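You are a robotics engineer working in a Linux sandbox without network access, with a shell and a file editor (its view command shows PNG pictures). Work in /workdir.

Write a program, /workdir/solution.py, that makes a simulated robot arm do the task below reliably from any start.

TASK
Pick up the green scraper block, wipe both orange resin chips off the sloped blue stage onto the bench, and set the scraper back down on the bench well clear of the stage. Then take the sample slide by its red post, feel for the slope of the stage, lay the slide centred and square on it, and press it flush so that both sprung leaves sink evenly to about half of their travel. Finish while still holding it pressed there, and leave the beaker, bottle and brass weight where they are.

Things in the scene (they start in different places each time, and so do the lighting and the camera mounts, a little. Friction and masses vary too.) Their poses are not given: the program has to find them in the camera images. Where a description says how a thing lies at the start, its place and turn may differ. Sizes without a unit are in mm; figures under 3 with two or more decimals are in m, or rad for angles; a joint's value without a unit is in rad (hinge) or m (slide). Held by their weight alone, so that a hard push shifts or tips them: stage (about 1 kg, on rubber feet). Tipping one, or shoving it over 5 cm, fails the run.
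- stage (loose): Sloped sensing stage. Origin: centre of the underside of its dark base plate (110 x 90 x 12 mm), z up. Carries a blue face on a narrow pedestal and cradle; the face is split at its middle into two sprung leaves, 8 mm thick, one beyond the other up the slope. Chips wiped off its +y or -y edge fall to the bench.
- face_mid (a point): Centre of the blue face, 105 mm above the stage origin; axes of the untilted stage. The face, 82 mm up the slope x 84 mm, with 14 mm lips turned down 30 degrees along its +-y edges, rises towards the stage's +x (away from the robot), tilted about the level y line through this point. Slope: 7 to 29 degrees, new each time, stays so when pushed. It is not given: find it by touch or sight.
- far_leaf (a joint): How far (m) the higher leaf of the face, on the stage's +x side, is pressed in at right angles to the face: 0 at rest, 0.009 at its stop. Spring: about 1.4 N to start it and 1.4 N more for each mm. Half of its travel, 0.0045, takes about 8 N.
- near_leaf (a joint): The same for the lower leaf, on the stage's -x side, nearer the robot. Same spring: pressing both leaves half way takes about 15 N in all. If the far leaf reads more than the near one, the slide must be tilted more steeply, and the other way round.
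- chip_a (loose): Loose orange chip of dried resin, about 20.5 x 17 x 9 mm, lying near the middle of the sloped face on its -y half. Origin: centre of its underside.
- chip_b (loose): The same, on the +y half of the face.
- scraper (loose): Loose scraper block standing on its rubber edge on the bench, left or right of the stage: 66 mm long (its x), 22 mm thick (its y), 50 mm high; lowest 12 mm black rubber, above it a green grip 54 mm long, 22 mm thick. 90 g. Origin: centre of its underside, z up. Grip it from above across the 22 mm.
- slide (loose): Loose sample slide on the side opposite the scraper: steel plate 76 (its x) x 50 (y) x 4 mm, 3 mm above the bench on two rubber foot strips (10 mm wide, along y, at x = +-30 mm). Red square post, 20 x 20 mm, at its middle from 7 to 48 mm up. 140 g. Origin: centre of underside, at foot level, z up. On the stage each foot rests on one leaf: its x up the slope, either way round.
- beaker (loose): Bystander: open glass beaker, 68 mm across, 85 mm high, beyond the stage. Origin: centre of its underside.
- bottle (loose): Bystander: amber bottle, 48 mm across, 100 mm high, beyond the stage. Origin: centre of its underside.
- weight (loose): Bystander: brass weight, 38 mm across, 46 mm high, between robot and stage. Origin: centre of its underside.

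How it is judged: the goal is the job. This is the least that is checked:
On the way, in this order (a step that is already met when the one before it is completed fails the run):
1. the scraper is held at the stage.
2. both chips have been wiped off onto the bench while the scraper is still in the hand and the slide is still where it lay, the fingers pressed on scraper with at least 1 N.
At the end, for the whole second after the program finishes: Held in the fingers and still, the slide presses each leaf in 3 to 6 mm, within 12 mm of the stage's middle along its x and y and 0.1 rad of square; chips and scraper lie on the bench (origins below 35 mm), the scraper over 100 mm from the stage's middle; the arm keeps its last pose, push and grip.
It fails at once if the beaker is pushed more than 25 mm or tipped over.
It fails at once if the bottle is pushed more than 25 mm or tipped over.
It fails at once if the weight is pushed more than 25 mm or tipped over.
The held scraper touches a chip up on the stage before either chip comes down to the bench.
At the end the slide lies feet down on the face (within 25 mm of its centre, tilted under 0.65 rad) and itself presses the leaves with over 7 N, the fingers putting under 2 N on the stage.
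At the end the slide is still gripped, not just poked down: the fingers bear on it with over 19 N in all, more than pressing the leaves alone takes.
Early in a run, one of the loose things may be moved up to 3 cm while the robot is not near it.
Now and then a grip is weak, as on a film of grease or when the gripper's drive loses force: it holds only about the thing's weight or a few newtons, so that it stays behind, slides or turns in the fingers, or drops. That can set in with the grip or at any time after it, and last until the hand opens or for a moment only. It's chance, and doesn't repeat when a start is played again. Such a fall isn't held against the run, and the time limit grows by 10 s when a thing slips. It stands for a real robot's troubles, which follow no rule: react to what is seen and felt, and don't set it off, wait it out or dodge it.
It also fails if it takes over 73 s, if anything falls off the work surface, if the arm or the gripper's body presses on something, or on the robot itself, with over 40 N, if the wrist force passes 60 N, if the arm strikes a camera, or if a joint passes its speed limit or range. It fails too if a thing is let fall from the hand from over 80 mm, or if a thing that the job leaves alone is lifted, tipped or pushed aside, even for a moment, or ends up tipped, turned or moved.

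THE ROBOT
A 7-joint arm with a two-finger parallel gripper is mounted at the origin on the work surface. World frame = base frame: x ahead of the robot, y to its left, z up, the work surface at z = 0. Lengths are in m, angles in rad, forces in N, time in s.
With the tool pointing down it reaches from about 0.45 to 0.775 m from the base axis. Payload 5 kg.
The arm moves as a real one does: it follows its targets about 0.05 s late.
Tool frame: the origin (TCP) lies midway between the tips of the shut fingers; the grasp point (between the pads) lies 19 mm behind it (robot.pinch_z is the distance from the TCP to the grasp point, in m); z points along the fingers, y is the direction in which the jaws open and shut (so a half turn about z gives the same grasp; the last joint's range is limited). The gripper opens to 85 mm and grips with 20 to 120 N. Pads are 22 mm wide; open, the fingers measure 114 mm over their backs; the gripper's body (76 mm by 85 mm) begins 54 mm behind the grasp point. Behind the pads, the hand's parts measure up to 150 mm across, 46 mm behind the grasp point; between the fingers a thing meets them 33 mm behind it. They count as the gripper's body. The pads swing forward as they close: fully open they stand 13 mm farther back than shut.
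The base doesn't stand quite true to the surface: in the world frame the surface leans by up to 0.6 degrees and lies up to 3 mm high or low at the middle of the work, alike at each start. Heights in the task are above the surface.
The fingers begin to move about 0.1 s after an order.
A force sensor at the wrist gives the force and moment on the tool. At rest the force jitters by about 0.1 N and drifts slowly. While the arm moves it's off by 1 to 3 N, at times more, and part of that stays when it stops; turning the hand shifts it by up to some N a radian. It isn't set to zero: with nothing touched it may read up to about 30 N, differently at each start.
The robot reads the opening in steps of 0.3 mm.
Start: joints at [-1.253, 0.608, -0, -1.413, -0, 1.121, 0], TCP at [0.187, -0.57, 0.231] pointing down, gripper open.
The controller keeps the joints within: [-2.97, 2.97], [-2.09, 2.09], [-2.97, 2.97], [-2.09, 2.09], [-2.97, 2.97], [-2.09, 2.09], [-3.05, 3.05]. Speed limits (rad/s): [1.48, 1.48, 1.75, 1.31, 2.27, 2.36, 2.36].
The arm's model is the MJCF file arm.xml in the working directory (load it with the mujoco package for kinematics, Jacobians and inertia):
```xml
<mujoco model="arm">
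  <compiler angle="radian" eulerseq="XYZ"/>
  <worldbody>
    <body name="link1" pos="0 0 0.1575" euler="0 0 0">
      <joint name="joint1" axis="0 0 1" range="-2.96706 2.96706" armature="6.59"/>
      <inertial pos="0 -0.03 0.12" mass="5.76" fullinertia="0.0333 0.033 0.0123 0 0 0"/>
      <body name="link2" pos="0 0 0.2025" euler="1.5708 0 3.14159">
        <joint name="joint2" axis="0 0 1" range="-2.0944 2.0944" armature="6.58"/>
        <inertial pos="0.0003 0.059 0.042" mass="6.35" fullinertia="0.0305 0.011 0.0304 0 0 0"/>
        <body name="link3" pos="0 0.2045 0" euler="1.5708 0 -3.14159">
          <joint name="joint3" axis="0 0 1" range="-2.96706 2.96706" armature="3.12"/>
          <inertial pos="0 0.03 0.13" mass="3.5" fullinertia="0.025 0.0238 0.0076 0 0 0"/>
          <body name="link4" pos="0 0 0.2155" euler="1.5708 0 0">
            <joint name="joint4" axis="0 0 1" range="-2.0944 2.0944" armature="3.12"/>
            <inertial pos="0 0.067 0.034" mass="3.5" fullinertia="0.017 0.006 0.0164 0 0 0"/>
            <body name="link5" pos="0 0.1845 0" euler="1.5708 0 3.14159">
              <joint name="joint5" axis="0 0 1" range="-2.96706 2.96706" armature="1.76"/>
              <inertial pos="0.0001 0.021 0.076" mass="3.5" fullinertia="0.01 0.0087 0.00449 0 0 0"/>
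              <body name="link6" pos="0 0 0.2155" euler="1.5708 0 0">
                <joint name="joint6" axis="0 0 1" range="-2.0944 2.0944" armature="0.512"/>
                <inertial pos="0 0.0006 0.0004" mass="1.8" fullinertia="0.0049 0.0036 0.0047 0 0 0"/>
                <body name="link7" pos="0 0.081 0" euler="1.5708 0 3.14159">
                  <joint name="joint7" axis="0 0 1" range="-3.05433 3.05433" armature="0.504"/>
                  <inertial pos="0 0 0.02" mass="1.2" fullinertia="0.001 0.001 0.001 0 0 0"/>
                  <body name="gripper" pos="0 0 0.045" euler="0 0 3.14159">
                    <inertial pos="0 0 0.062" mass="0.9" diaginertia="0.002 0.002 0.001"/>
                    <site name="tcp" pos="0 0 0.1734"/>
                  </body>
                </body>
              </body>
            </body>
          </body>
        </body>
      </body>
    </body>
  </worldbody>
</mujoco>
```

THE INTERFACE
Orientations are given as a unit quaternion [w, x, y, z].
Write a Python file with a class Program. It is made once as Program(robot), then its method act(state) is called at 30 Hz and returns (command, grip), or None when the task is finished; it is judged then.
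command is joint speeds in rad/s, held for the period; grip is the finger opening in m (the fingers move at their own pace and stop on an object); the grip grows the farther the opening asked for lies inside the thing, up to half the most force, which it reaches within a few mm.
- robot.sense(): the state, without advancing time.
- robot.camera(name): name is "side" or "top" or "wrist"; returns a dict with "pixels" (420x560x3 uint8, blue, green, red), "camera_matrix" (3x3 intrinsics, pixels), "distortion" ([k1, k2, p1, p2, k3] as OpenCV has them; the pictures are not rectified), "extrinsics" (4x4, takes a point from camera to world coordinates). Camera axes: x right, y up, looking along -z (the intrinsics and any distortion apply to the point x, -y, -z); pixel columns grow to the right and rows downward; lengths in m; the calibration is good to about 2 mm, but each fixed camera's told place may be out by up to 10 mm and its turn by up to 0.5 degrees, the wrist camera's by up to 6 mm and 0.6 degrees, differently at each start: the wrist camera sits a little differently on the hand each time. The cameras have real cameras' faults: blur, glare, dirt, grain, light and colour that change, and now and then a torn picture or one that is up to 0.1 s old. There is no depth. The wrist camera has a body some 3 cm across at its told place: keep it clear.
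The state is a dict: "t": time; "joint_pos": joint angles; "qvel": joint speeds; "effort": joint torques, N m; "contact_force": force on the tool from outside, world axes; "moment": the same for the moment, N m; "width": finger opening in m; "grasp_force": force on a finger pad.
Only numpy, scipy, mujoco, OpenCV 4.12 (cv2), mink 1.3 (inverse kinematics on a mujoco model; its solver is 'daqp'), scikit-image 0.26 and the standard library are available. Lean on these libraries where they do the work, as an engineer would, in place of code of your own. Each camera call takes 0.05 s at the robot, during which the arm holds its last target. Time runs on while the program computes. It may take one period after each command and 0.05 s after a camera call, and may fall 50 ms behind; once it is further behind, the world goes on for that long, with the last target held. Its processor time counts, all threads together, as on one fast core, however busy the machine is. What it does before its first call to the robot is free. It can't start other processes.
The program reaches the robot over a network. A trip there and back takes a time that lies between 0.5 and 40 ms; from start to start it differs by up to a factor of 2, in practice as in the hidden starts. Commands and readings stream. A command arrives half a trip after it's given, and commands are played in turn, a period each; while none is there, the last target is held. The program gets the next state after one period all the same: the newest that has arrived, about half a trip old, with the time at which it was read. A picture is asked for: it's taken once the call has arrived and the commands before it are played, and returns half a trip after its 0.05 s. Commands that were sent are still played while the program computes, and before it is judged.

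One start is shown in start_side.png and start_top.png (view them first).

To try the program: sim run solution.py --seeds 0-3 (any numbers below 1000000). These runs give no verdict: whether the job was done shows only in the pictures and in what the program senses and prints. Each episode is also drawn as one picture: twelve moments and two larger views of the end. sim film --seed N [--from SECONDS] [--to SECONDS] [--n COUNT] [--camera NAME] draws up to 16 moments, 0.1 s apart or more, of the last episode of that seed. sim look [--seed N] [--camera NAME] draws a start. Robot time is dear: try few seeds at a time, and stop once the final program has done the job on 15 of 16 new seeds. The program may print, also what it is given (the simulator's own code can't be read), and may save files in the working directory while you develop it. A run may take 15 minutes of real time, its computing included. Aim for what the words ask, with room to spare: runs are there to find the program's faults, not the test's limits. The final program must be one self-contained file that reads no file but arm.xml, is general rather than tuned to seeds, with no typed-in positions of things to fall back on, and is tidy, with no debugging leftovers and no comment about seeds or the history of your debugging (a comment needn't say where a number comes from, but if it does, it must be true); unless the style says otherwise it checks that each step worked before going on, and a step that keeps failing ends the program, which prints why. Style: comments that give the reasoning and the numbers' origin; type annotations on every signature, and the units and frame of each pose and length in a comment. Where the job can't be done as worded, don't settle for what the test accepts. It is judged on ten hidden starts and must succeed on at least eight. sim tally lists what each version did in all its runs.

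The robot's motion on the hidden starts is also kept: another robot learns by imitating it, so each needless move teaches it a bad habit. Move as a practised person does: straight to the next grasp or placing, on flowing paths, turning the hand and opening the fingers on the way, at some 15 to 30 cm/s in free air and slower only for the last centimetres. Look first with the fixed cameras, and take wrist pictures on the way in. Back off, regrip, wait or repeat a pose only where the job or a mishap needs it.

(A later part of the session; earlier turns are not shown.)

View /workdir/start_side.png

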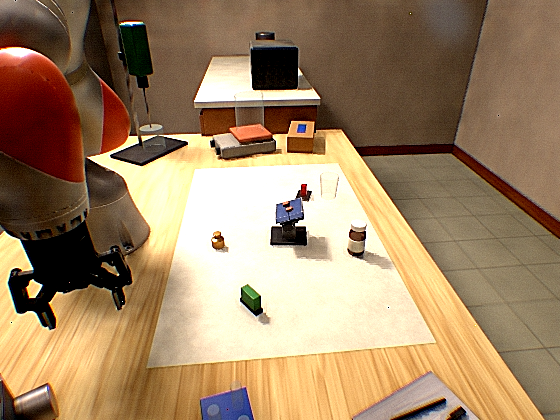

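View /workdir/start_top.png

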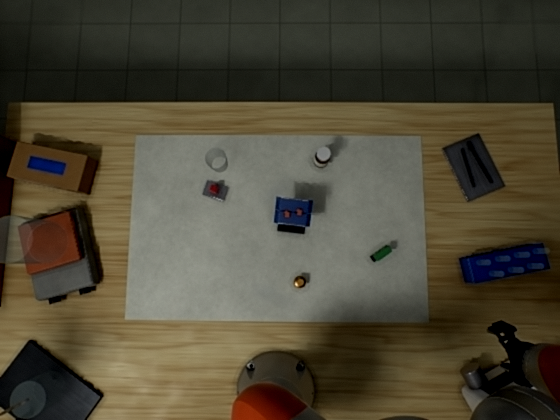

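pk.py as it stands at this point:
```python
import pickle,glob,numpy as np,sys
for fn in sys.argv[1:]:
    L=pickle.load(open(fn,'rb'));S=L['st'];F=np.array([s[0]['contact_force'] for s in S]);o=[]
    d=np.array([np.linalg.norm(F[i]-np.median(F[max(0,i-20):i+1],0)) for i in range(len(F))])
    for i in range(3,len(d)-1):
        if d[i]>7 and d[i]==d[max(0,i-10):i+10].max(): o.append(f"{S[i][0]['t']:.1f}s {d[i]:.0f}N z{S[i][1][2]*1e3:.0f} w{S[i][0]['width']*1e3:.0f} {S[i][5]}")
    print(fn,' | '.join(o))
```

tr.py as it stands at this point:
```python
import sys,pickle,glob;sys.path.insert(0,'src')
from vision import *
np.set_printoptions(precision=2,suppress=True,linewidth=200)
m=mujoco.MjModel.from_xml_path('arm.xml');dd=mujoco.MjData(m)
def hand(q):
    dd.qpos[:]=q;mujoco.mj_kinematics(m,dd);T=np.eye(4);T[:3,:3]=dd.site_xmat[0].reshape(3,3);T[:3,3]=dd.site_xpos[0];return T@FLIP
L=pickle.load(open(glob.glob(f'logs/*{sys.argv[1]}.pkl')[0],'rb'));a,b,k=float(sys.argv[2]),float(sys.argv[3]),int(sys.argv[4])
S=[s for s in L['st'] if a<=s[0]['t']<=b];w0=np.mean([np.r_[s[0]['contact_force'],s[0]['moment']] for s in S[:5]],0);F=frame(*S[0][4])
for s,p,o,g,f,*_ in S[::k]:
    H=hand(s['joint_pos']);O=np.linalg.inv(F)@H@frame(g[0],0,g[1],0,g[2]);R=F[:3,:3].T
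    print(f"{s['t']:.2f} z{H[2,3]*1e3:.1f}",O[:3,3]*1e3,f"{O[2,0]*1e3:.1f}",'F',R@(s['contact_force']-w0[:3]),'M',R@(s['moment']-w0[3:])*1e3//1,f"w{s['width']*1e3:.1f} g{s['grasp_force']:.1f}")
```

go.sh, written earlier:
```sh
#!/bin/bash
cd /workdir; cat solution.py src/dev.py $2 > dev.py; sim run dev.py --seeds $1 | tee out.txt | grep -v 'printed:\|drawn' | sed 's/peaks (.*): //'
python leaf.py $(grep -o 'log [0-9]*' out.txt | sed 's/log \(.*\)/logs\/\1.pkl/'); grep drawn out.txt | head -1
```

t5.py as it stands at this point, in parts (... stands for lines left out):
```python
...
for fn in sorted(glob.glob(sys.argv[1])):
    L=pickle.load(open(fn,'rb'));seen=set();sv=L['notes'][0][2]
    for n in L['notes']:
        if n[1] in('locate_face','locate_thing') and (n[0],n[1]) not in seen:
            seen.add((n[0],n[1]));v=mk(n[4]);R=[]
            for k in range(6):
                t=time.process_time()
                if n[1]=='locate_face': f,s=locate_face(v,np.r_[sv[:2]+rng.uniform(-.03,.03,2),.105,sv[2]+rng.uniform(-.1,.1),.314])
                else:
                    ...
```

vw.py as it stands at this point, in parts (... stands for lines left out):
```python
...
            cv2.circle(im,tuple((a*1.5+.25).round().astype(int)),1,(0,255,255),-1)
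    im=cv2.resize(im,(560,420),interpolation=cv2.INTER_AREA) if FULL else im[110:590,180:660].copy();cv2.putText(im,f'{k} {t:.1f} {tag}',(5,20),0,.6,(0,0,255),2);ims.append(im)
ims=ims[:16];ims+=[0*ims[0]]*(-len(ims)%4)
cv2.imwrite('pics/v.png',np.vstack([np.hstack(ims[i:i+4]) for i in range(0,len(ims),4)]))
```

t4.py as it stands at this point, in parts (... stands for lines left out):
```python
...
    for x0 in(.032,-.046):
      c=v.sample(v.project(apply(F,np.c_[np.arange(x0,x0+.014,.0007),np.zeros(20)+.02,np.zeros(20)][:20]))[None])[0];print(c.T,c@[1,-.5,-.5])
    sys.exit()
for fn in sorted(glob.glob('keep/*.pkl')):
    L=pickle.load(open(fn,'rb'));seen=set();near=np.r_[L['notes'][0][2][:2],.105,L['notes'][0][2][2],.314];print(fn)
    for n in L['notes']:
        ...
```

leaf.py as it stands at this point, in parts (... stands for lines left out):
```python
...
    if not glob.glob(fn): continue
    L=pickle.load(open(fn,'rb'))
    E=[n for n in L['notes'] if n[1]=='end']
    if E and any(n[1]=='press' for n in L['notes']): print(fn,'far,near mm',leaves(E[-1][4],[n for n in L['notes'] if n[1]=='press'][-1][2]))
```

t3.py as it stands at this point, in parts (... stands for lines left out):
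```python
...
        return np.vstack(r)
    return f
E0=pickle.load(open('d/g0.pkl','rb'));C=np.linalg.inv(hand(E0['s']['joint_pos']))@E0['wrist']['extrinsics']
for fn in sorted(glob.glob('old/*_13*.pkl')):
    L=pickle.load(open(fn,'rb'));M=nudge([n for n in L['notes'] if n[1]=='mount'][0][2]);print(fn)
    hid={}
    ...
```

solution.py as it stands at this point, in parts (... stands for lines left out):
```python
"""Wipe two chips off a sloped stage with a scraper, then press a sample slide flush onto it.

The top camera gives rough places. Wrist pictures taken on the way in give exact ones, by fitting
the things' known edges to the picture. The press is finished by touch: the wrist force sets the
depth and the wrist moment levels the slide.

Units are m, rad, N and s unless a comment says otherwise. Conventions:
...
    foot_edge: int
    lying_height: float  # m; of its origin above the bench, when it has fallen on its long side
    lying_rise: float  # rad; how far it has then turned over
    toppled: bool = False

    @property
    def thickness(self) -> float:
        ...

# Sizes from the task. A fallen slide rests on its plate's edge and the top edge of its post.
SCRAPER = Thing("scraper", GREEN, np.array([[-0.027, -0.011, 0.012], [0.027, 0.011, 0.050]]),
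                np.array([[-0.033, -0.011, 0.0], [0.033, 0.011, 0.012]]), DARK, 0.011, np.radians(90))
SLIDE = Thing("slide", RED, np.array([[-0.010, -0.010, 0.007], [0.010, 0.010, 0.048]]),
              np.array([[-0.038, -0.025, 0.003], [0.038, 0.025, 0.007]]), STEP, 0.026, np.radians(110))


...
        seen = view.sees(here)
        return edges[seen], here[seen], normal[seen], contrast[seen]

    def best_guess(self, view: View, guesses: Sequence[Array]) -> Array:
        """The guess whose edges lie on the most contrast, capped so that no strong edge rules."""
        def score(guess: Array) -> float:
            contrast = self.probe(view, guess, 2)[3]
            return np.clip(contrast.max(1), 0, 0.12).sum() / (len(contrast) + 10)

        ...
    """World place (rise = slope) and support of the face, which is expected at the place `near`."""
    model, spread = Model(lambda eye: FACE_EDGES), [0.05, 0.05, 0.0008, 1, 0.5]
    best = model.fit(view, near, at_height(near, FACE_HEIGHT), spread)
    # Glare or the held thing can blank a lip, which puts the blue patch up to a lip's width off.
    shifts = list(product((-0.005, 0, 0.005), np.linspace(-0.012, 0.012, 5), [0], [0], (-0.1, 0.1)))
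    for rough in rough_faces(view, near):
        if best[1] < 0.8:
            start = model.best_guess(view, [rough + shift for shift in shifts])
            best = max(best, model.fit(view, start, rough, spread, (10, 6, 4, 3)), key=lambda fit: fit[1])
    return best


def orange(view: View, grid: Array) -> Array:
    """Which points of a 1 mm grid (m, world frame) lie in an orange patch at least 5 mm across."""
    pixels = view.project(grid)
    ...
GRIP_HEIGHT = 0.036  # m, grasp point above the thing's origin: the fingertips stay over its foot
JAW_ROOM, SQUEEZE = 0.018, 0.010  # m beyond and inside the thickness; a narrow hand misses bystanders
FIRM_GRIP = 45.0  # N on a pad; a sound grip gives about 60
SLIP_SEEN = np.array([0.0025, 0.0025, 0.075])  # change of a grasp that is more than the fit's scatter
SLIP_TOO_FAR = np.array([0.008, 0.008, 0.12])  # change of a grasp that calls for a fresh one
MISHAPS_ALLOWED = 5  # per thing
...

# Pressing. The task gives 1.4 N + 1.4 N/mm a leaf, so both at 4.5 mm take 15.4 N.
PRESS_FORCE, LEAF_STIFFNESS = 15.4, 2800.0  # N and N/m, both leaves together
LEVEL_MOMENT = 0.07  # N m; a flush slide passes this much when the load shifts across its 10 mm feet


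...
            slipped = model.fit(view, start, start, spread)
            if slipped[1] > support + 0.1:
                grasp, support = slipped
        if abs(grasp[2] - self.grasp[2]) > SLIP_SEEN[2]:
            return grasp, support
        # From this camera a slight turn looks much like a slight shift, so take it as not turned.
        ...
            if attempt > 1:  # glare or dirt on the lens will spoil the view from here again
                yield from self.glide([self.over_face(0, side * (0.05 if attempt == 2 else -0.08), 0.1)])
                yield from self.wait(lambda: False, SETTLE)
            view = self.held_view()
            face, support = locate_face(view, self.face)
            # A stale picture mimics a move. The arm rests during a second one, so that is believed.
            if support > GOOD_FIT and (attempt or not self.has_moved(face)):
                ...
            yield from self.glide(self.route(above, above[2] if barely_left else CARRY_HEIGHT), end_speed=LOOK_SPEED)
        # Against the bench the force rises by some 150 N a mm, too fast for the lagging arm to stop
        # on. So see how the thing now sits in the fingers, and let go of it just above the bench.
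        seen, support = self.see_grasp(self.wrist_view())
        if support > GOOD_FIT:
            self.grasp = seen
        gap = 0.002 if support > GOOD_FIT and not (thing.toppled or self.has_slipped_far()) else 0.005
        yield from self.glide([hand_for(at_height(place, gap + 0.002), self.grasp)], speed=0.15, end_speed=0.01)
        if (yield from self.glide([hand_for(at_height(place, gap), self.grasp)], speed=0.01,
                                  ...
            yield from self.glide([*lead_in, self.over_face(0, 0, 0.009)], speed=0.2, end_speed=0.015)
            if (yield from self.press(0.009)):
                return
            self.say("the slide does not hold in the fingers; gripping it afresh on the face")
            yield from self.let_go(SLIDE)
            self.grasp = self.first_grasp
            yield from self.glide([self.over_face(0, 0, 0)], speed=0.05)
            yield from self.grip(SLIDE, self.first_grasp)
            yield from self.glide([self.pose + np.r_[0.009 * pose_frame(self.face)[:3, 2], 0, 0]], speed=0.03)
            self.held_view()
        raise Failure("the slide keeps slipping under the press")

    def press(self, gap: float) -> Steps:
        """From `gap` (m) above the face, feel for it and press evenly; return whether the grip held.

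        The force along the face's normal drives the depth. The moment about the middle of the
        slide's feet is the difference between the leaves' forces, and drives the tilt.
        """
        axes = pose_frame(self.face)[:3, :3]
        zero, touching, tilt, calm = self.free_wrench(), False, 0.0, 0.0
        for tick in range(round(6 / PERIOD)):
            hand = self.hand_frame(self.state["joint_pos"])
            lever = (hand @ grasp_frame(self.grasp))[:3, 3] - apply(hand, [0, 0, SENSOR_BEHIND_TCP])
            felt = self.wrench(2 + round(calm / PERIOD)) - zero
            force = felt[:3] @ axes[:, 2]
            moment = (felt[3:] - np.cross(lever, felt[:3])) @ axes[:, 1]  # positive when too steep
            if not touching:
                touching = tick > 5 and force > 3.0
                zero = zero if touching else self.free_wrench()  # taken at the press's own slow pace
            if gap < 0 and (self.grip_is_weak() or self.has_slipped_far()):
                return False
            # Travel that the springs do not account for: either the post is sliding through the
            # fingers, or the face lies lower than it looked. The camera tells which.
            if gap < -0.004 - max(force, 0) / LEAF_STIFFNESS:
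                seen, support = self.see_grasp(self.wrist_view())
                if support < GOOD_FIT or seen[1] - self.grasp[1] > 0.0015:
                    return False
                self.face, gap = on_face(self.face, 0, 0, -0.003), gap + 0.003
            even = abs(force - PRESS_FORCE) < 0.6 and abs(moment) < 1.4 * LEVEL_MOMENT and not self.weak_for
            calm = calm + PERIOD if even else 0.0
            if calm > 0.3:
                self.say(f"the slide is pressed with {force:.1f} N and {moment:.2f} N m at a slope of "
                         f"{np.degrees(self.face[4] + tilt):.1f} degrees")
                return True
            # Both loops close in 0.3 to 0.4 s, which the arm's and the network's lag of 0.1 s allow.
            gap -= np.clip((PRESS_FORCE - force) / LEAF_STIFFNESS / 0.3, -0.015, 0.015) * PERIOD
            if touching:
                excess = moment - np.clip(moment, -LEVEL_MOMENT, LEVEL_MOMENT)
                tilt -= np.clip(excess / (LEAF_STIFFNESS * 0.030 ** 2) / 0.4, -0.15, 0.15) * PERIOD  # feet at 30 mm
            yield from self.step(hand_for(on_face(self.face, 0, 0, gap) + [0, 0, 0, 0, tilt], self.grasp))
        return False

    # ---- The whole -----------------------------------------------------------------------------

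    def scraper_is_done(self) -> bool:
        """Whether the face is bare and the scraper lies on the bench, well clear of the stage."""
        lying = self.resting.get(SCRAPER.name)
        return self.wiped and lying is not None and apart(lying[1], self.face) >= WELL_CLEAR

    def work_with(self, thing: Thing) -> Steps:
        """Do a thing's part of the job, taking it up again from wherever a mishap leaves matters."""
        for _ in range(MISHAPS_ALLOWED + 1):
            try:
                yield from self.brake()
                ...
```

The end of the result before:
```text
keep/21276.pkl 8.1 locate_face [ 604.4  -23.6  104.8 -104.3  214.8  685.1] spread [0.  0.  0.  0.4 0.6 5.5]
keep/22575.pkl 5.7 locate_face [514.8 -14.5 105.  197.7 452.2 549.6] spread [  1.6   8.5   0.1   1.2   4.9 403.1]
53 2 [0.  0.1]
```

```bash
cd /workdir; cat > t6.py <<'E'
exec(open('t5.py').read().split('rng=')[0])
L=pickle.load(open('keep/22575.pkl','rb'));n=[n for n in L['notes'] if n[1]=='locate_face'][0];v=mk(n[4]);sv=L['notes'][0][2];rng=np.random.default_rng(1)
for k in range(6):
    near=np.r_[sv[:2]+rng.uniform(-.03,.03,2),.105,sv[2],.314];f,s=locate_face(v,near);print([r*1e3 for r in rough_faces(v,near)],f*1e3,s)
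L=pickle.load(open('keep/21276.pkl','rb'));n=[n for n in L['notes'] if n[1]=='locate_face'][0];w=mk(n[4]);f,s=locate_face(w,np.array([.6,-.02,.105,-.1,.3]))
ims=[]
for vv,ff in((v,np.array([.513,-.006,.105,.197,.45])),(w,f)):
    e,p,nn,c=Model(lambda e:FACE_EDGES).probe(vv,ff,2);im=cv2.resize(cv2.convertScaleAbs(vv.image,alpha=200),None,fx=3,fy=3)
    for a,cc in zip(p,c): cv2.circle(im,tuple((a*3+1).astype(int)),2,(0,255,0) if cc.max()>.025 and 0<cc.argmax()<4 else (0,0,255),-1)
    u=(p.mean(0)*3).astype(int);ims.append(im[u[1]-280:u[1]+280,u[0]-380:u[0]+380])
cv2.imwrite('pics/v.png',np.hstack(ims))
E
python t6.py
```

View /workdir/pics/v.png

```text
[array([520.7,  -5. , 105. , 194. , 314.2]), array([520.7,  -5. , 105. , 194. , 314.2])] [514.8 -14.5 105.  197.8 452.1] 0.549618320610687
[array([520.7,  -5.1, 105. , 194. , 314.2]), array([520.7,  -5.1, 105. , 194. , 314.2])] [514.8 -14.5 105.  197.5 452.2] 0.549618320610687
[array([520.6,  -4.9, 105. , 194. , 314.2]), array([520.6,  -4.9, 105. , 194. , 314.2])] [513.1  -6.  105.1 198.4 447.4] 0.952755905511811
[array([520.6,  -4.8, 105. , 183.1, 314.2]), array([520.6,  -4.8, 105. , 183.1, 314.2])] [514.8 -14.5 105.  197.4 452.2] 0.549618320610687
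[array([520.8,  -4.9, 105. , 197.4, 314.2]), array([520.8,  -4.9, 105. , 197.4, 314.2])] [514.8 -14.5 105.  197.5 452.2] 0.549618320610687
[array([520.5,  -5. , 105. , 183.1, 314.2]), array([520.5,  -5. , 105. , 183.1, 314.2])] [514.8 -14.5 105.  197.5 452.2] 0.549618320610687
```

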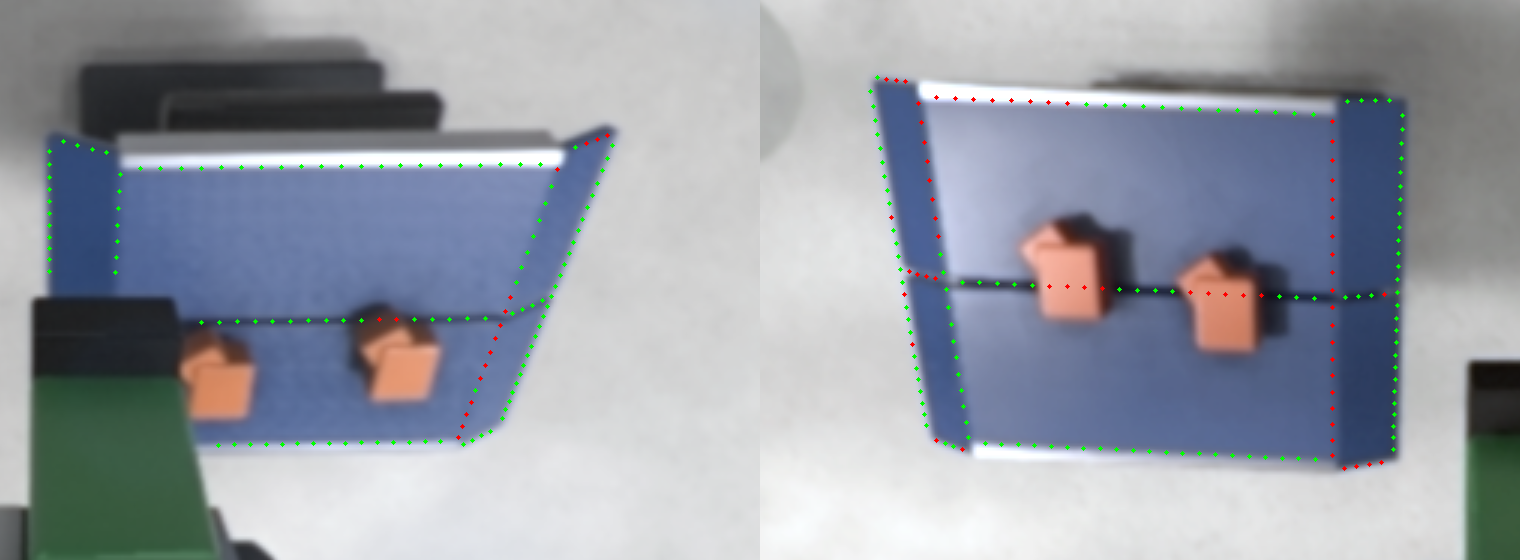

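```bash
cd /workdir; python - <<'E'
s=open('solution.py').read()
def rep(a,b):
    global s
    assert s.count(a)==1,a
    s=s.replace(a,b)
rep('''guesses: Sequence[Array]) -> Array:
        """The guess whose edges lie on the most contrast, capped so that no strong edge rules."""''','''guesses: Sequence[Array], reach: int = 2) -> Array:
        """The guess with the most contrast within `reach` pixels of its edges, capped so that none rules."""''')
rep("self.probe(view, guess, 2)[3]","self.probe(view, guess, reach)[3]")
rep("product((-0.005, 0, 0.005), np.linspace(-0.012, 0.012, 5), [0], [0], (-0.1, 0.1))","product((-0.008, -0.002, 0.004), np.linspace(-0.012, 0.012, 5), [0], [0], (-0.1, 0.1))")
rep("[rough + shift for shift in shifts])","[rough + shift for shift in shifts], 5)")
rep("    # Glare or the held thing can blank a lip, which puts the blue patch up to a lip's width off.\n","    # Glare can blank a lip, which puts the blue patch up to a lip's width off; the slope shifts it in x.\n")
open('solution.py','w').write(s)
E
python t5.py 'keep/*.pkl'; cat > t7.py <<'E'
exec(open('t5.py').read().split('rng=')[0])
O=[]
for fn in glob.glob('keep/*.pkl'):
    L=pickle.load(open(fn,'rb'));seen=set();sv=L['notes'][0][2]
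    for n in L['notes']:
        if n[1]=='locate_face' and n[0] not in seen:
            seen.add(n[0]);v=mk(n[4]);f,s=locate_face(v,np.r_[sv[:2],.105,sv[2],.3]);e,p,nn,c=Model(lambda e:FACE_EDGES).probe(v,f,4)
            o=[]
            for kind in(STEP,BLUE):
              for sg in(-1,1):
                k=(e[:,9]==kind)&(abs(e[:,3])>.9)&(e[:,1]*sg>0)&(c.max(1)>.04)
                if k.sum()<6: o.append(np.nan);continue
                m=c[k].mean(0);i=np.clip(m.argmax(),1,7);o.append(i-4+.5*(m[i+1]-m[i-1])/(2*m[i]-m[i-1]-m[i+1]))
            O.append(o)
O=np.array(O);np.set_printoptions(precision=2);print(np.nanmedian(O,0),np.nanstd(O,0))
E
python t7.py
```

```text
keep/21276.pkl 8.1 locate_face [ 604.4  -23.6  104.8 -104.4  214.7  685.1] spread [0.  0.  0.  0.5 0.3 5.5]
53 1 [0.  0.1]
[-0.33 -0.54  0.09  0.11] [1.15 1.05 0.19 0.3 ]
```

```bash
cd /workdir; cat > src/inj_slope.py <<'E'
class Program(Program):
    def measure_face(s):
        v=yield from super().measure_face()
        if s.held.name=='slide':
            k=1 if int(s.face[0]*1e2)%2 else -1;print('seen slope',np.degrees(s.face[4]).round(1),'inject',k)
            s.face=s.face+[0,0,.006*(k>0),0,k*.07]
        return v
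E
rm logs/*; ./go.sh 17,23,24,25 src/inj_slope.py | grep -v far,near; python pk.py logs/*.pkl
```

```text
seed 17: ran (19.34 s)
  {'wrist_N': 13.92, 'joint_speed': 0.47}
    log 23821
      7.4 s: the face is bare
     15.6 s: the slide has moved 2 mm and turned -0.09 rad in the fingers
    seen slope 11.8 inject -1
     18.0 s: the slide is pressed with 15.1 N and -0.06 N m at a slope of 7.6 degrees
seed 23: ran (21.5 s, 0.05 s of it while the program computed)
  {'wrist_N': 13.47, 'joint_speed': 0.83}
    log 23819
      8.8 s: the face is bare
     17.2 s: the slide has moved 1 mm and turned 0.11 rad in the fingers
    seen slope 21.6 inject -1
     20.1 s: the slide is pressed with 15.1 N and -0.07 N m at a slope of 23.3 degrees
seed 24: ran (19.47 s, 0.05 s of it while the program computed)
  {'wrist_N': 14.39, 'joint_speed': 0.75}
    log 23817
      7.6 s: the face is bare
    seen slope 19.9 inject -1
     18.1 s: the slide is pressed with 15.1 N and -0.02 N m at a slope of 18.1 degrees
seed 25: ran (21.37 s, 0.05 s of it while the program computed)
  {'wrist_N': 14.69, 'joint_speed': 0.69}
    log 23818
      8.8 s: the face is bare
    seen slope 8.9 inject 1
     20.0 s: the slide is pressed with 15.0 N and 0.02 N m at a slope of 10.0 degrees
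4 run
seed 17 drawn, picture: /workdir/pics/film_56_17.png
logs/23817.pkl 13.7s 13N z17 w20 None | 17.3s 9N z118 w19 slide
logs/23818.pkl 4.7s 11N z18 w22 None | 15.0s 10N z17 w20 None
logs/23819.pkl 
logs/23821.pkl 17.2s 10N z118 w19 slide
```

```bash
cd /workdir; python - <<'E'
s=open('leaf.py').read().replace("[n for n in L['notes'] if n[1]=='press'][-1][2]))","np.median([n[2] for n in L['notes'] if n[1]=='locate_face' and n[6]>.68],0)))")
open('leaf.py','w').write(s)
E
python leaf.py logs/*.pkl; for k in 23821 23819; do tail -n 12 logs/$k.txt; done; python tr.py 23819 15.2 17.2 2| awk '{print $1,$2,$(NF-1),$NF}' | tr '\n' ';'; python tr.py 23819 17.95 20.2 3; python vw.py "see_grasp,end" 23821 23819 >/dev/null; python - <<'E'
import pickle,cv2,numpy as np
ims=[]
for k in (23821,23819,23817,23818):
    L=pickle.load(open(f'/workdir/logs/{k}.pkl','rb'));g=[n for n in L['notes'] if n[1]=='see_grasp'][-2];e=L['notes'][-1];r=[]
    for n in(g,e):
        im=cv2.resize(cv2.convertScaleAbs(n[4]['image'],alpha=1.3),None,fx=2,fy=2,interpolation=cv2.INTER_CUBIC)
        if n[3]:
            for a in n[3][0]: cv2.circle(im,tuple((a*2+.5).round().astype(int)),1,(0,255,255),-1)
        r.append(im[300:740,380:860])
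    ims.append(np.vstack(r))
cv2.imwrite('/workdir/pics/v.png',np.hstack(ims))
E
```

View /workdir/pics/v.png

```text
logs/23817.pkl far,near mm [5.38 4.68]
logs/23818.pkl far,near mm [5.23 7.5 ]
logs/23819.pkl far,near mm [6.8  2.62]
logs/23821.pkl far,near mm [4.43 7.08]
8.78 see_grasp [  6.4 -16.1 174.5] 1.0
9.60 put_down [ 446.2 -292.5    0.6 5658.    -7.6] 0.99
12.53 locate_thing [ 556.7  194.5    0.  1206.     0. ] 0.87
13.71 grip [  13.5  -14.7  384.   554.2  187.9   18.7 1206.  -383.9] 
15.57 see_grasp [ 12.  -13.7 290.2] 0.9
15.57 ** the slide has moved 2 mm and turned -0.09 rad in the fingers
15.57 locate_face [602.7 -26.3 105.  -98.4 197.4] 0.77
15.57 locate_face [602.7 -26.3 105.  -98.8 197.8] 0.77
15.57 locate_face [602.7 -26.3 105.  -98.8 197.8] 0.77
16.32 press [ 603.6  -25.1  105.  -101.7  136.2] 
17.99 ** the slide is pressed with 15.1 N and -0.06 N m at a slope of 7.6 degrees
17.99 end [ 594.5  -24.1  116.5 -101.7 -158.3] 
8.75 ** the face is bare
10.33 see_grasp [ 14.4 -13.8 391.8] 1.0
10.33 see_grasp [ 14.1 -14.1 384. ] 1.0
11.16 put_down [536.4 279.   -0.3 257.5 -13.2] 0.84
14.07 locate_thing [ 537.9 -278.4   -0.  2063.8    0.1] 0.71
14.89 grip [   11.1   -15.5   314.2   535.1  -273.3    18.2 -1077.8  -314.2] 
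17.19 see_grasp [ 11.9 -16.7 424.8] 0.81
17.19 ** the slide has moved 1 mm and turned 0.11 rad in the fingers
17.19 locate_face [ 464.8  126.3  105.  -273.8  377.6] 0.91
18.05 press [ 464.7  126.6  105.5 -275.2  307.1] 
20.15 ** the slide is pressed with 15.1 N and -0.07 N m at a slope of 23.3 degrees
20.15 end [ 455.5  129.2  116.  -275.2  -18.5] 
15.22 z19.0 w19.2 g58.4;15.29 z21.7 w19.2 g58.4;15.36 z27.9 w19.2 g58.4;15.43 z38.0 w19.2 g58.4;15.49 z51.7 w19.2 g58.4;15.56 z68.8 w19.2 g58.5;15.62 z87.4 w19.2 g58.5;15.69 z105.8 w19.2 g58.5;15.76 z123.5 w19.2 g58.5;15.82 z139.6 w19.2 g58.6;15.89 z153.3 w19.2 g58.6;15.96 z163.7 w19.2 g58.6;16.02 z170.7 w19.2 g58.6;16.09 z174.7 w19.2 g58.6;16.16 z176.4 w19.2 g58.6;16.23 z176.6 w19.2 g58.6;16.29 z176.6 w19.2 g58.6;16.36 z176.6 w19.2 g58.6;16.43 z176.6 w19.2 g58.6;16.49 z176.6 w19.2 g58.6;16.56 z176.5 w19.2 g58.6;16.62 z176.6 w19.2 g58.6;16.69 z176.5 w19.2 g58.6;16.76 z176.5 w19.2 g58.6;16.82 z176.6 w19.2 g58.6;16.89 z176.6 w19.2 g58.6;16.96 z176.5 w19.2 g58.6;17.02 z176.5 w19.2 g58.6;17.09 z176.7 w19.2 g58.6;17.16 z177.5 w19.2 g58.6;17.95 z145.7 [ 0.09 -1.71 23.28] 4.1 F [0.95 1.19 1.21] M [ 93.   3. -36.] w19.2 g58.5
18.05 z135.6 [-0.11  0.13 12.7 ] -0.2 F [ 0.39 -1.39 -1.39] M [-75. -11.  19.] w19.2 g58.5
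18.15 z131.1 [-0.17 -0.08  8.07] -0.4 F [-0.59 -1.13  0.37] M [-89.  26.  31.] w19.2 g58.5
18.25 z129.7 [-0.07 -0.04  6.57] -0.2 F [-0.85 -1.77  0.88] M [-87.  38.  39.] w19.2 g58.5
18.35 z128.4 [-0.05 -0.02  5.11] -0.1 F [-1.14 -1.75  1.51] M [-105.   36.   37.] w19.2 g58.5
18.45 z127.0 [-0.04 -0.02  3.63] -0.1 F [-1.32 -1.68  2.98] M [-106.   89.   41.] w19.2 g58.5
18.55 z125.6 [0.   0.04 2.16] 0.7 F [-0.08 -1.38  4.02] M [-126.  193.   54.] w19.2 g58.6
18.65 z124.2 [0.   0.03 0.76] 6.6 F [ 0.82 -1.88  5.99] M [-149.  188.   33.] w19.2 g58.8
18.75 z122.9 [-0.04 -0.03 -0.48] 12.7 F [ 0.01 -1.67  7.7 ] M [-137.  305.   50.] w19.2 g59.0
18.85 z121.8 [-0.04  0.   -1.49] 24.3 F [-0.17 -2.43  8.37] M [-255.  326.   68.] w19.2 g59.2
18.95 z120.8 [-0.02  0.   -2.41] 35.6 F [-0.32 -2.48  9.29] M [-274.  336.   67.] w19.2 g59.3
19.05 z119.9 [ 0.01  0.   -3.27] 48.7 F [-0.73 -2.14  9.74] M [-268.  410.   62.] w19.2 g59.3
19.15 z119.0 [-0.01  0.01 -4.06] 63.2 F [ 0.31 -3.53 10.33] M [-363.  305.   61.] w19.2 g59.5
19.25 z118.2 [ 0.05  0.01 -4.79] 71.8 F [ 0.57 -2.39 12.3 ] M [-369.  449.   81.] w19.2 g59.8
19.35 z117.6 [ 0.09  0.02 -5.32] 77.7 F [ 0.72 -2.67 13.24] M [-354.  429.   76.] w19.2 g60.0
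19.45 z117.2 [ 0.11  0.02 -5.69] 84.8 F [ 0.33 -3.04 14.19] M [-425.  506.  109.] w19.2 g60.2
19.55 z116.9 [ 0.11  0.02 -5.94] 93.9 F [ 0.89 -3.11 14.69] M [-494.  409.  105.] w19.2 g60.3
19.65 z116.7 [ 0.17  0.07 -6.09] 97.9 F [ 1.66 -3.11 14.99] M [-459.  369.   85.] w19.2 g60.3
19.75 z116.6 [ 0.18  0.07 -6.23] 98.5 F [ 1.54 -2.94 15.17] M [-449.  404.   78.] w19.2 g60.4
19.85 z116.5 [ 0.2   0.07 -6.34] 98.5 F [ 1.57 -3.27 15.73] M [-466.  411.   76.] w19.2 g60.4
19.95 z116.4 [ 0.19  0.06 -6.41] 99.0 F [ 1.7  -2.92 15.74] M [-451.  414.   84.] w19.2 g60.5
20.05 z116.3 [ 0.2   0.07 -6.46] 99.2 F [ 1.55 -3.11 16.04] M [-451.  421.   92.] w19.2 g60.5
20.15 z116.3 [ 0.21  0.06 -6.5 ] 99.2 F [ 1.53 -2.97 16.04] M [-464.  428.   91.] w19.2 g60.5
```

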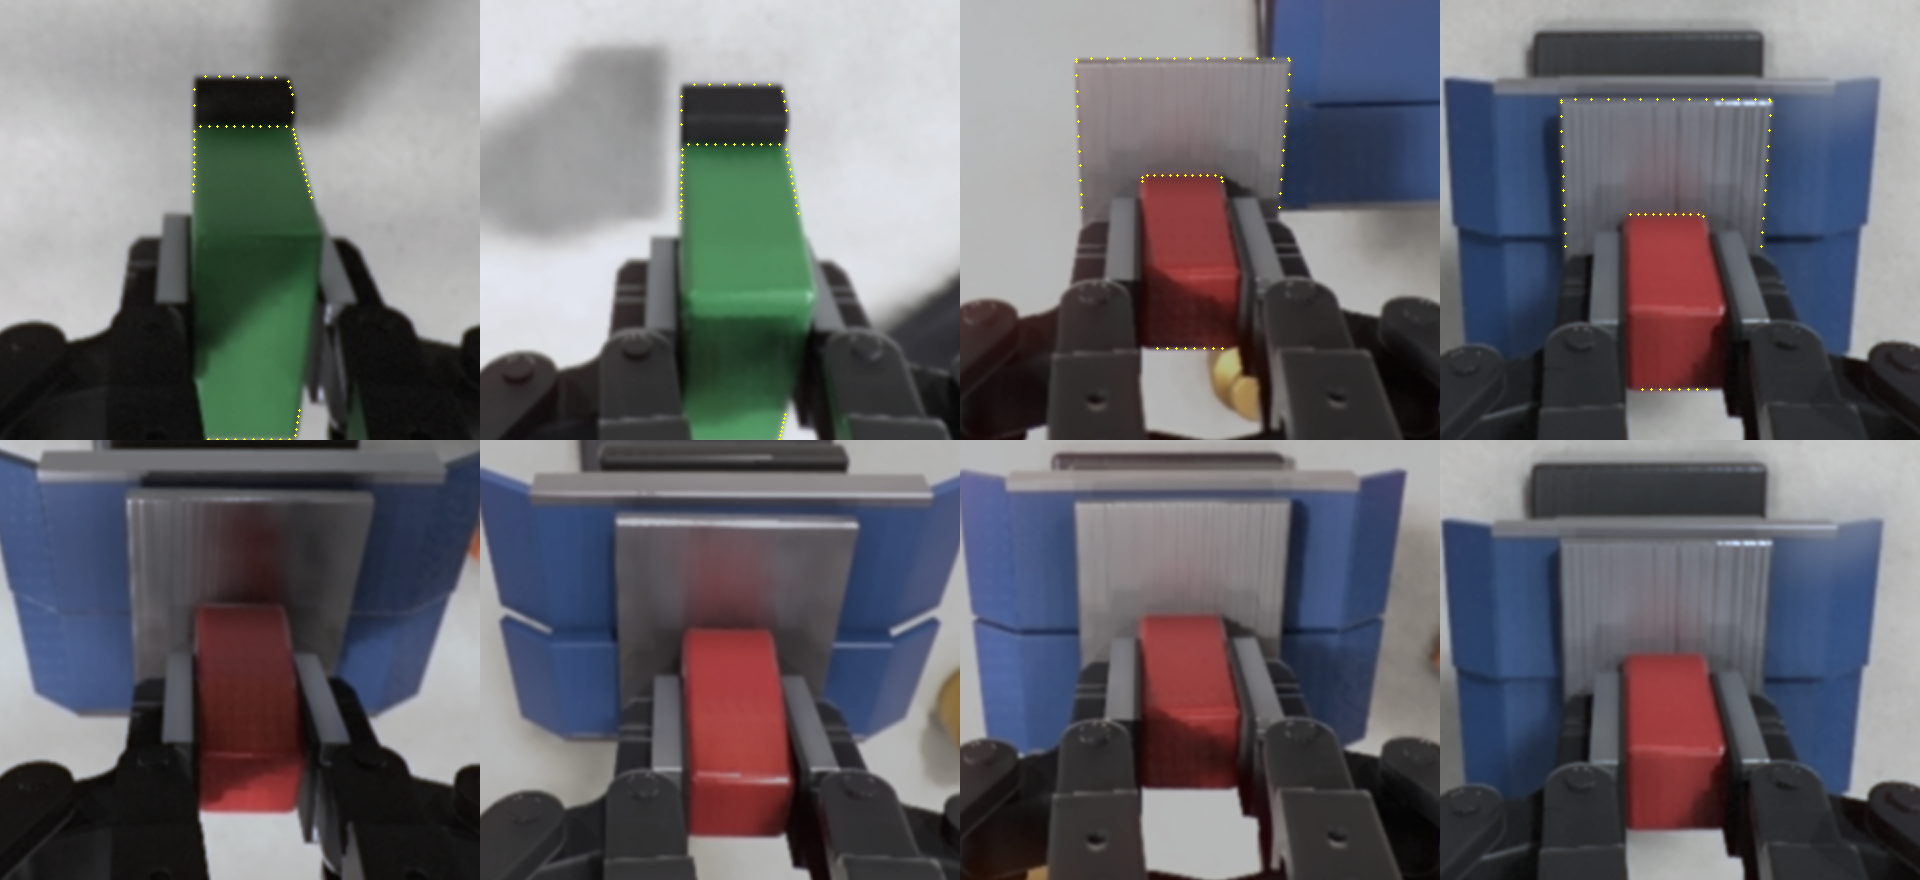

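```bash
cd /workdir; cp logs/*.pkl keep/; python - <<'E'
s=open('solution.py').read()
def rep(a,b):
    global s
    assert s.count(a)==1,a
    s=s.replace(a,b)
rep('''def orange(''','''def leaf_step(view: View, face: Array) -> Optional[float]:
    """How much deeper (m) the far leaf is pressed than the near one, or None if that does not show.

    The deeper a leaf sinks, the closer together its two lips look from the wrist camera.
    """
    depths = []
    for end in (1, -1):
        lips = np.vstack([line([end * 0.002, s * LIP_Y, LIP_Z], [end * TRIM_X, s * LIP_Y, LIP_Z],
                               [0, s, -0.5], BLUE, 0.001) for s in (-1, 1)])
        model = Model(lambda eye: lips, lambda sunk: pose_frame(on_face(face, 0, sunk[0], -sunk[1])))
        expected = np.array([0, 0.0045])  # m: shift along y, and depth
        (_, depth), support = model.fit(view, expected, expected, [0.002, 0.005], (6, 3, 3))
        if support < GOOD_FIT:
            return None
        depths.append(depth)
    return depths[0] - depths[1]


def orange(''')
rep('''    toppled: bool = False
''','''    turn_scatter: float  # rad; a turn in the fingers that the wrist camera can make up, with a margin
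    toppled: bool = False
''')
rep("DARK, 0.011, np.radians(90))","DARK, 0.011, np.radians(90), 0.075)")
rep("STEP, 0.026, np.radians(110))","STEP, 0.026, np.radians(110), 0.15)")
rep("SLIP_SEEN = np.array([0.0025, 0.0025, 0.075])  # change of a grasp that is more than the fit's scatter","SLIP_SEEN = np.array([0.0025, 0.0025, 0.05])  # change of a grasp that is worth following")
rep("> SLIP_SEEN[2]:","> self.held.turn_scatter:")
rep('''            self.held_view()
        raise Failure("the slide keeps''','''            seen, support = self.see_grasp(self.wrist_view())
            if support > GOOD_FIT:  # it lay flush, so only its place along the slope is in doubt
                self.grasp = np.r_[seen[0], self.grasp[1:]]
        raise Failure("the slide keeps''')
rep("LEVEL_MOMENT = 0.07  # N m; a flush slide passes this much when the load shifts across its 10 mm feet",
"""FOOT_SPAN = 0.060  # m between the slide's feet
LEVEL_MOMENT = 0.12  # N m that is not acted on: 0.5 N of error in the force, over the sensor's 0.24 m lever
EVEN_STEP = 0.0009  # m between the leaves that is left alone; about twice the camera's scatter""")
a=s.index("    def press(");b=s.index("    # ---- The whole")
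s=s[:a]+'''    def press(self, gap: float) -> Steps:
        """From `gap` (m) above the face, feel for it and press evenly; return whether that worked.

        The force along the face's normal drives the depth. The moment about the middle of the
        slide's feet is the difference between the leaves' forces, and drives the tilt as the slide
        goes down. What is left is too little to feel, but shows as a step between the leaves.
        """
        axes = pose_frame(self.face)[:3, :3]
        zero, touching, calm = self.free_wrench(), False, 0.0
        tilt, aim = 0.0, None  # rad, steeper than the face looked: as it is, and as the step asks for
        for tick in range(round(7 / PERIOD)):
            hand = self.hand_frame(self.state["joint_pos"])
            lever = (hand @ grasp_frame(self.grasp))[:3, 3] - apply(hand, [0, 0, SENSOR_BEHIND_TCP])
            felt = self.wrench(2 + round(calm / PERIOD)) - zero
            force = felt[:3] @ axes[:, 2]
            moment = (felt[3:] - np.cross(lever, felt[:3])) @ axes[:, 1]  # positive when too steep
            if not touching:
                touching = tick > 5 and force > 3.0
                zero = zero if touching else self.free_wrench()  # taken at the press's own slow pace
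            if gap < 0 and (self.grip_is_weak() or self.has_slipped_far()):
                return False
            # Travel that the springs do not account for: either the post is sliding through the
            # fingers, or the face lies lower than it looked. The camera tells which.
            if gap < -0.004 - max(force, 0) / LEAF_STIFFNESS:
                seen, support = self.see_grasp(self.wrist_view())
                if support < GOOD_FIT or seen[1] - self.grasp[1] > 0.0015:
                    return False
                self.face, gap = on_face(self.face, 0, 0, -0.003), gap + 0.003

            if aim is None:
                excess = touching * (moment - np.clip(moment, -LEVEL_MOMENT, LEVEL_MOMENT))
                tilt_error = -excess / (LEAF_STIFFNESS * (FOOT_SPAN / 2) ** 2)
            else:
                tilt_error = aim - tilt
            settled = abs(force - PRESS_FORCE) < 0.6 and abs(tilt_error) < 0.008 and not self.weak_for
            calm = calm + PERIOD if settled else 0.0
            if calm > 0.3:
                step = leaf_step(self.wrist_view(), self.face)
                if step is None or abs(step) < EVEN_STEP:
                    evenness = "even by touch alone" if step is None else f"{1e3 * abs(step):.1f} mm apart"
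                    self.say(f"the slide is pressed with {force:.1f} N, the leaves {evenness}")
                    return True
                aim, calm = tilt + step / FOOT_SPAN, 0.0
            # Both loops close in 0.3 s, which the arm's and the network's lag of 0.1 s allow.
            gap -= np.clip((PRESS_FORCE - force) / LEAF_STIFFNESS / 0.3, -0.015, 0.015) * PERIOD
            tilt += np.clip(tilt_error / 0.3, -0.15, 0.15) * PERIOD
            yield from self.step(hand_for(on_face(self.face, 0, 0, gap) + [0, 0, 0, 0, tilt], self.grasp))
        return False

'''+s[b:]
rep('"the slide does not hold in the fingers; gripping it afresh on the face"','"the slide does not sit firmly in the fingers; gripping it afresh on the face"')
rep("The press is finished by touch: the wrist force sets the\ndepth and the wrist moment levels the slide.","The press is done by touch: the wrist force sets the depth\nand the wrist moment levels the slide, and a last picture checks that the leaves have sunk evenly.")
open('solution.py','w').write(s)
E
cat > t8.py <<'E'
exec(open('t5.py').read().split('rng=')[0])
for fn in sorted(glob.glob('keep/*.pkl'))+glob.glob('old/*_13*.pkl'):
    L=pickle.load(open(fn,'rb'));F=[];sv=None
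    P=[n for n in L['notes'] if n[1]=='press']
    if not P: continue
    for n in L['notes']:
        if n[1] in('locate_face','face'): f,s=locate_face(mk(n[4]),P[-1][2]);F.append(f)
    st=leaf_step(mk(L['notes'][-1][4]),np.mean([F[0],F[-1]],0));e=L['st'][-1]
    tau=[n for n in L['notes'] if n[1] in('grip','grasp')][-1][2][2]
    print(fn,'step',st and round(st*1e3,2),'from geometry',round(60*(np.mean([F[0],F[-1]],0)[4]-e[1][4]-tau),2),'tau',round(tau,2))
E
python t8.py
```

```text
keep/22573.pkl step -0.17 from geometry -0.21 tau 0.0
keep/22574.pkl step -0.58 from geometry 0.32 tau 0.38
keep/22575.pkl step -0.25 from geometry 0.21 tau 0.21
keep/22576.pkl step 0.38 from geometry -0.35 tau 0.03
keep/23817.pkl step 0.63 from geometry 1.82 tau 0.07
keep/23818.pkl step -0.25 from geometry -1.33 tau 0.0
keep/23819.pkl step 4.18 from geometry 4.89 tau 0.31
keep/23821.pkl step -1.24 from geometry -1.18 tau 0.38
keep/23964.pkl step -0.16 from geometry 2.82 tau 0.0
keep/24020.pkl step -0.11 from geometry 1.06 tau 0.0
keep/24024.pkl step -0.15 from geometry 0.18 tau 0.14
keep/25460.pkl step -0.26 from geometry 0.37 tau 0.0
old/-5_13086.pkl step -0.22 from geometry -0.22 tau 0.0
old/-19_13083.pkl step -0.52 from geometry -0.19 tau 0.03
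old/1_13084.pkl step -0.71 from geometry -0.18 tau 0.0
old/-17_13087.pkl step -0.37 from geometry -0.5 tau 0.03
```

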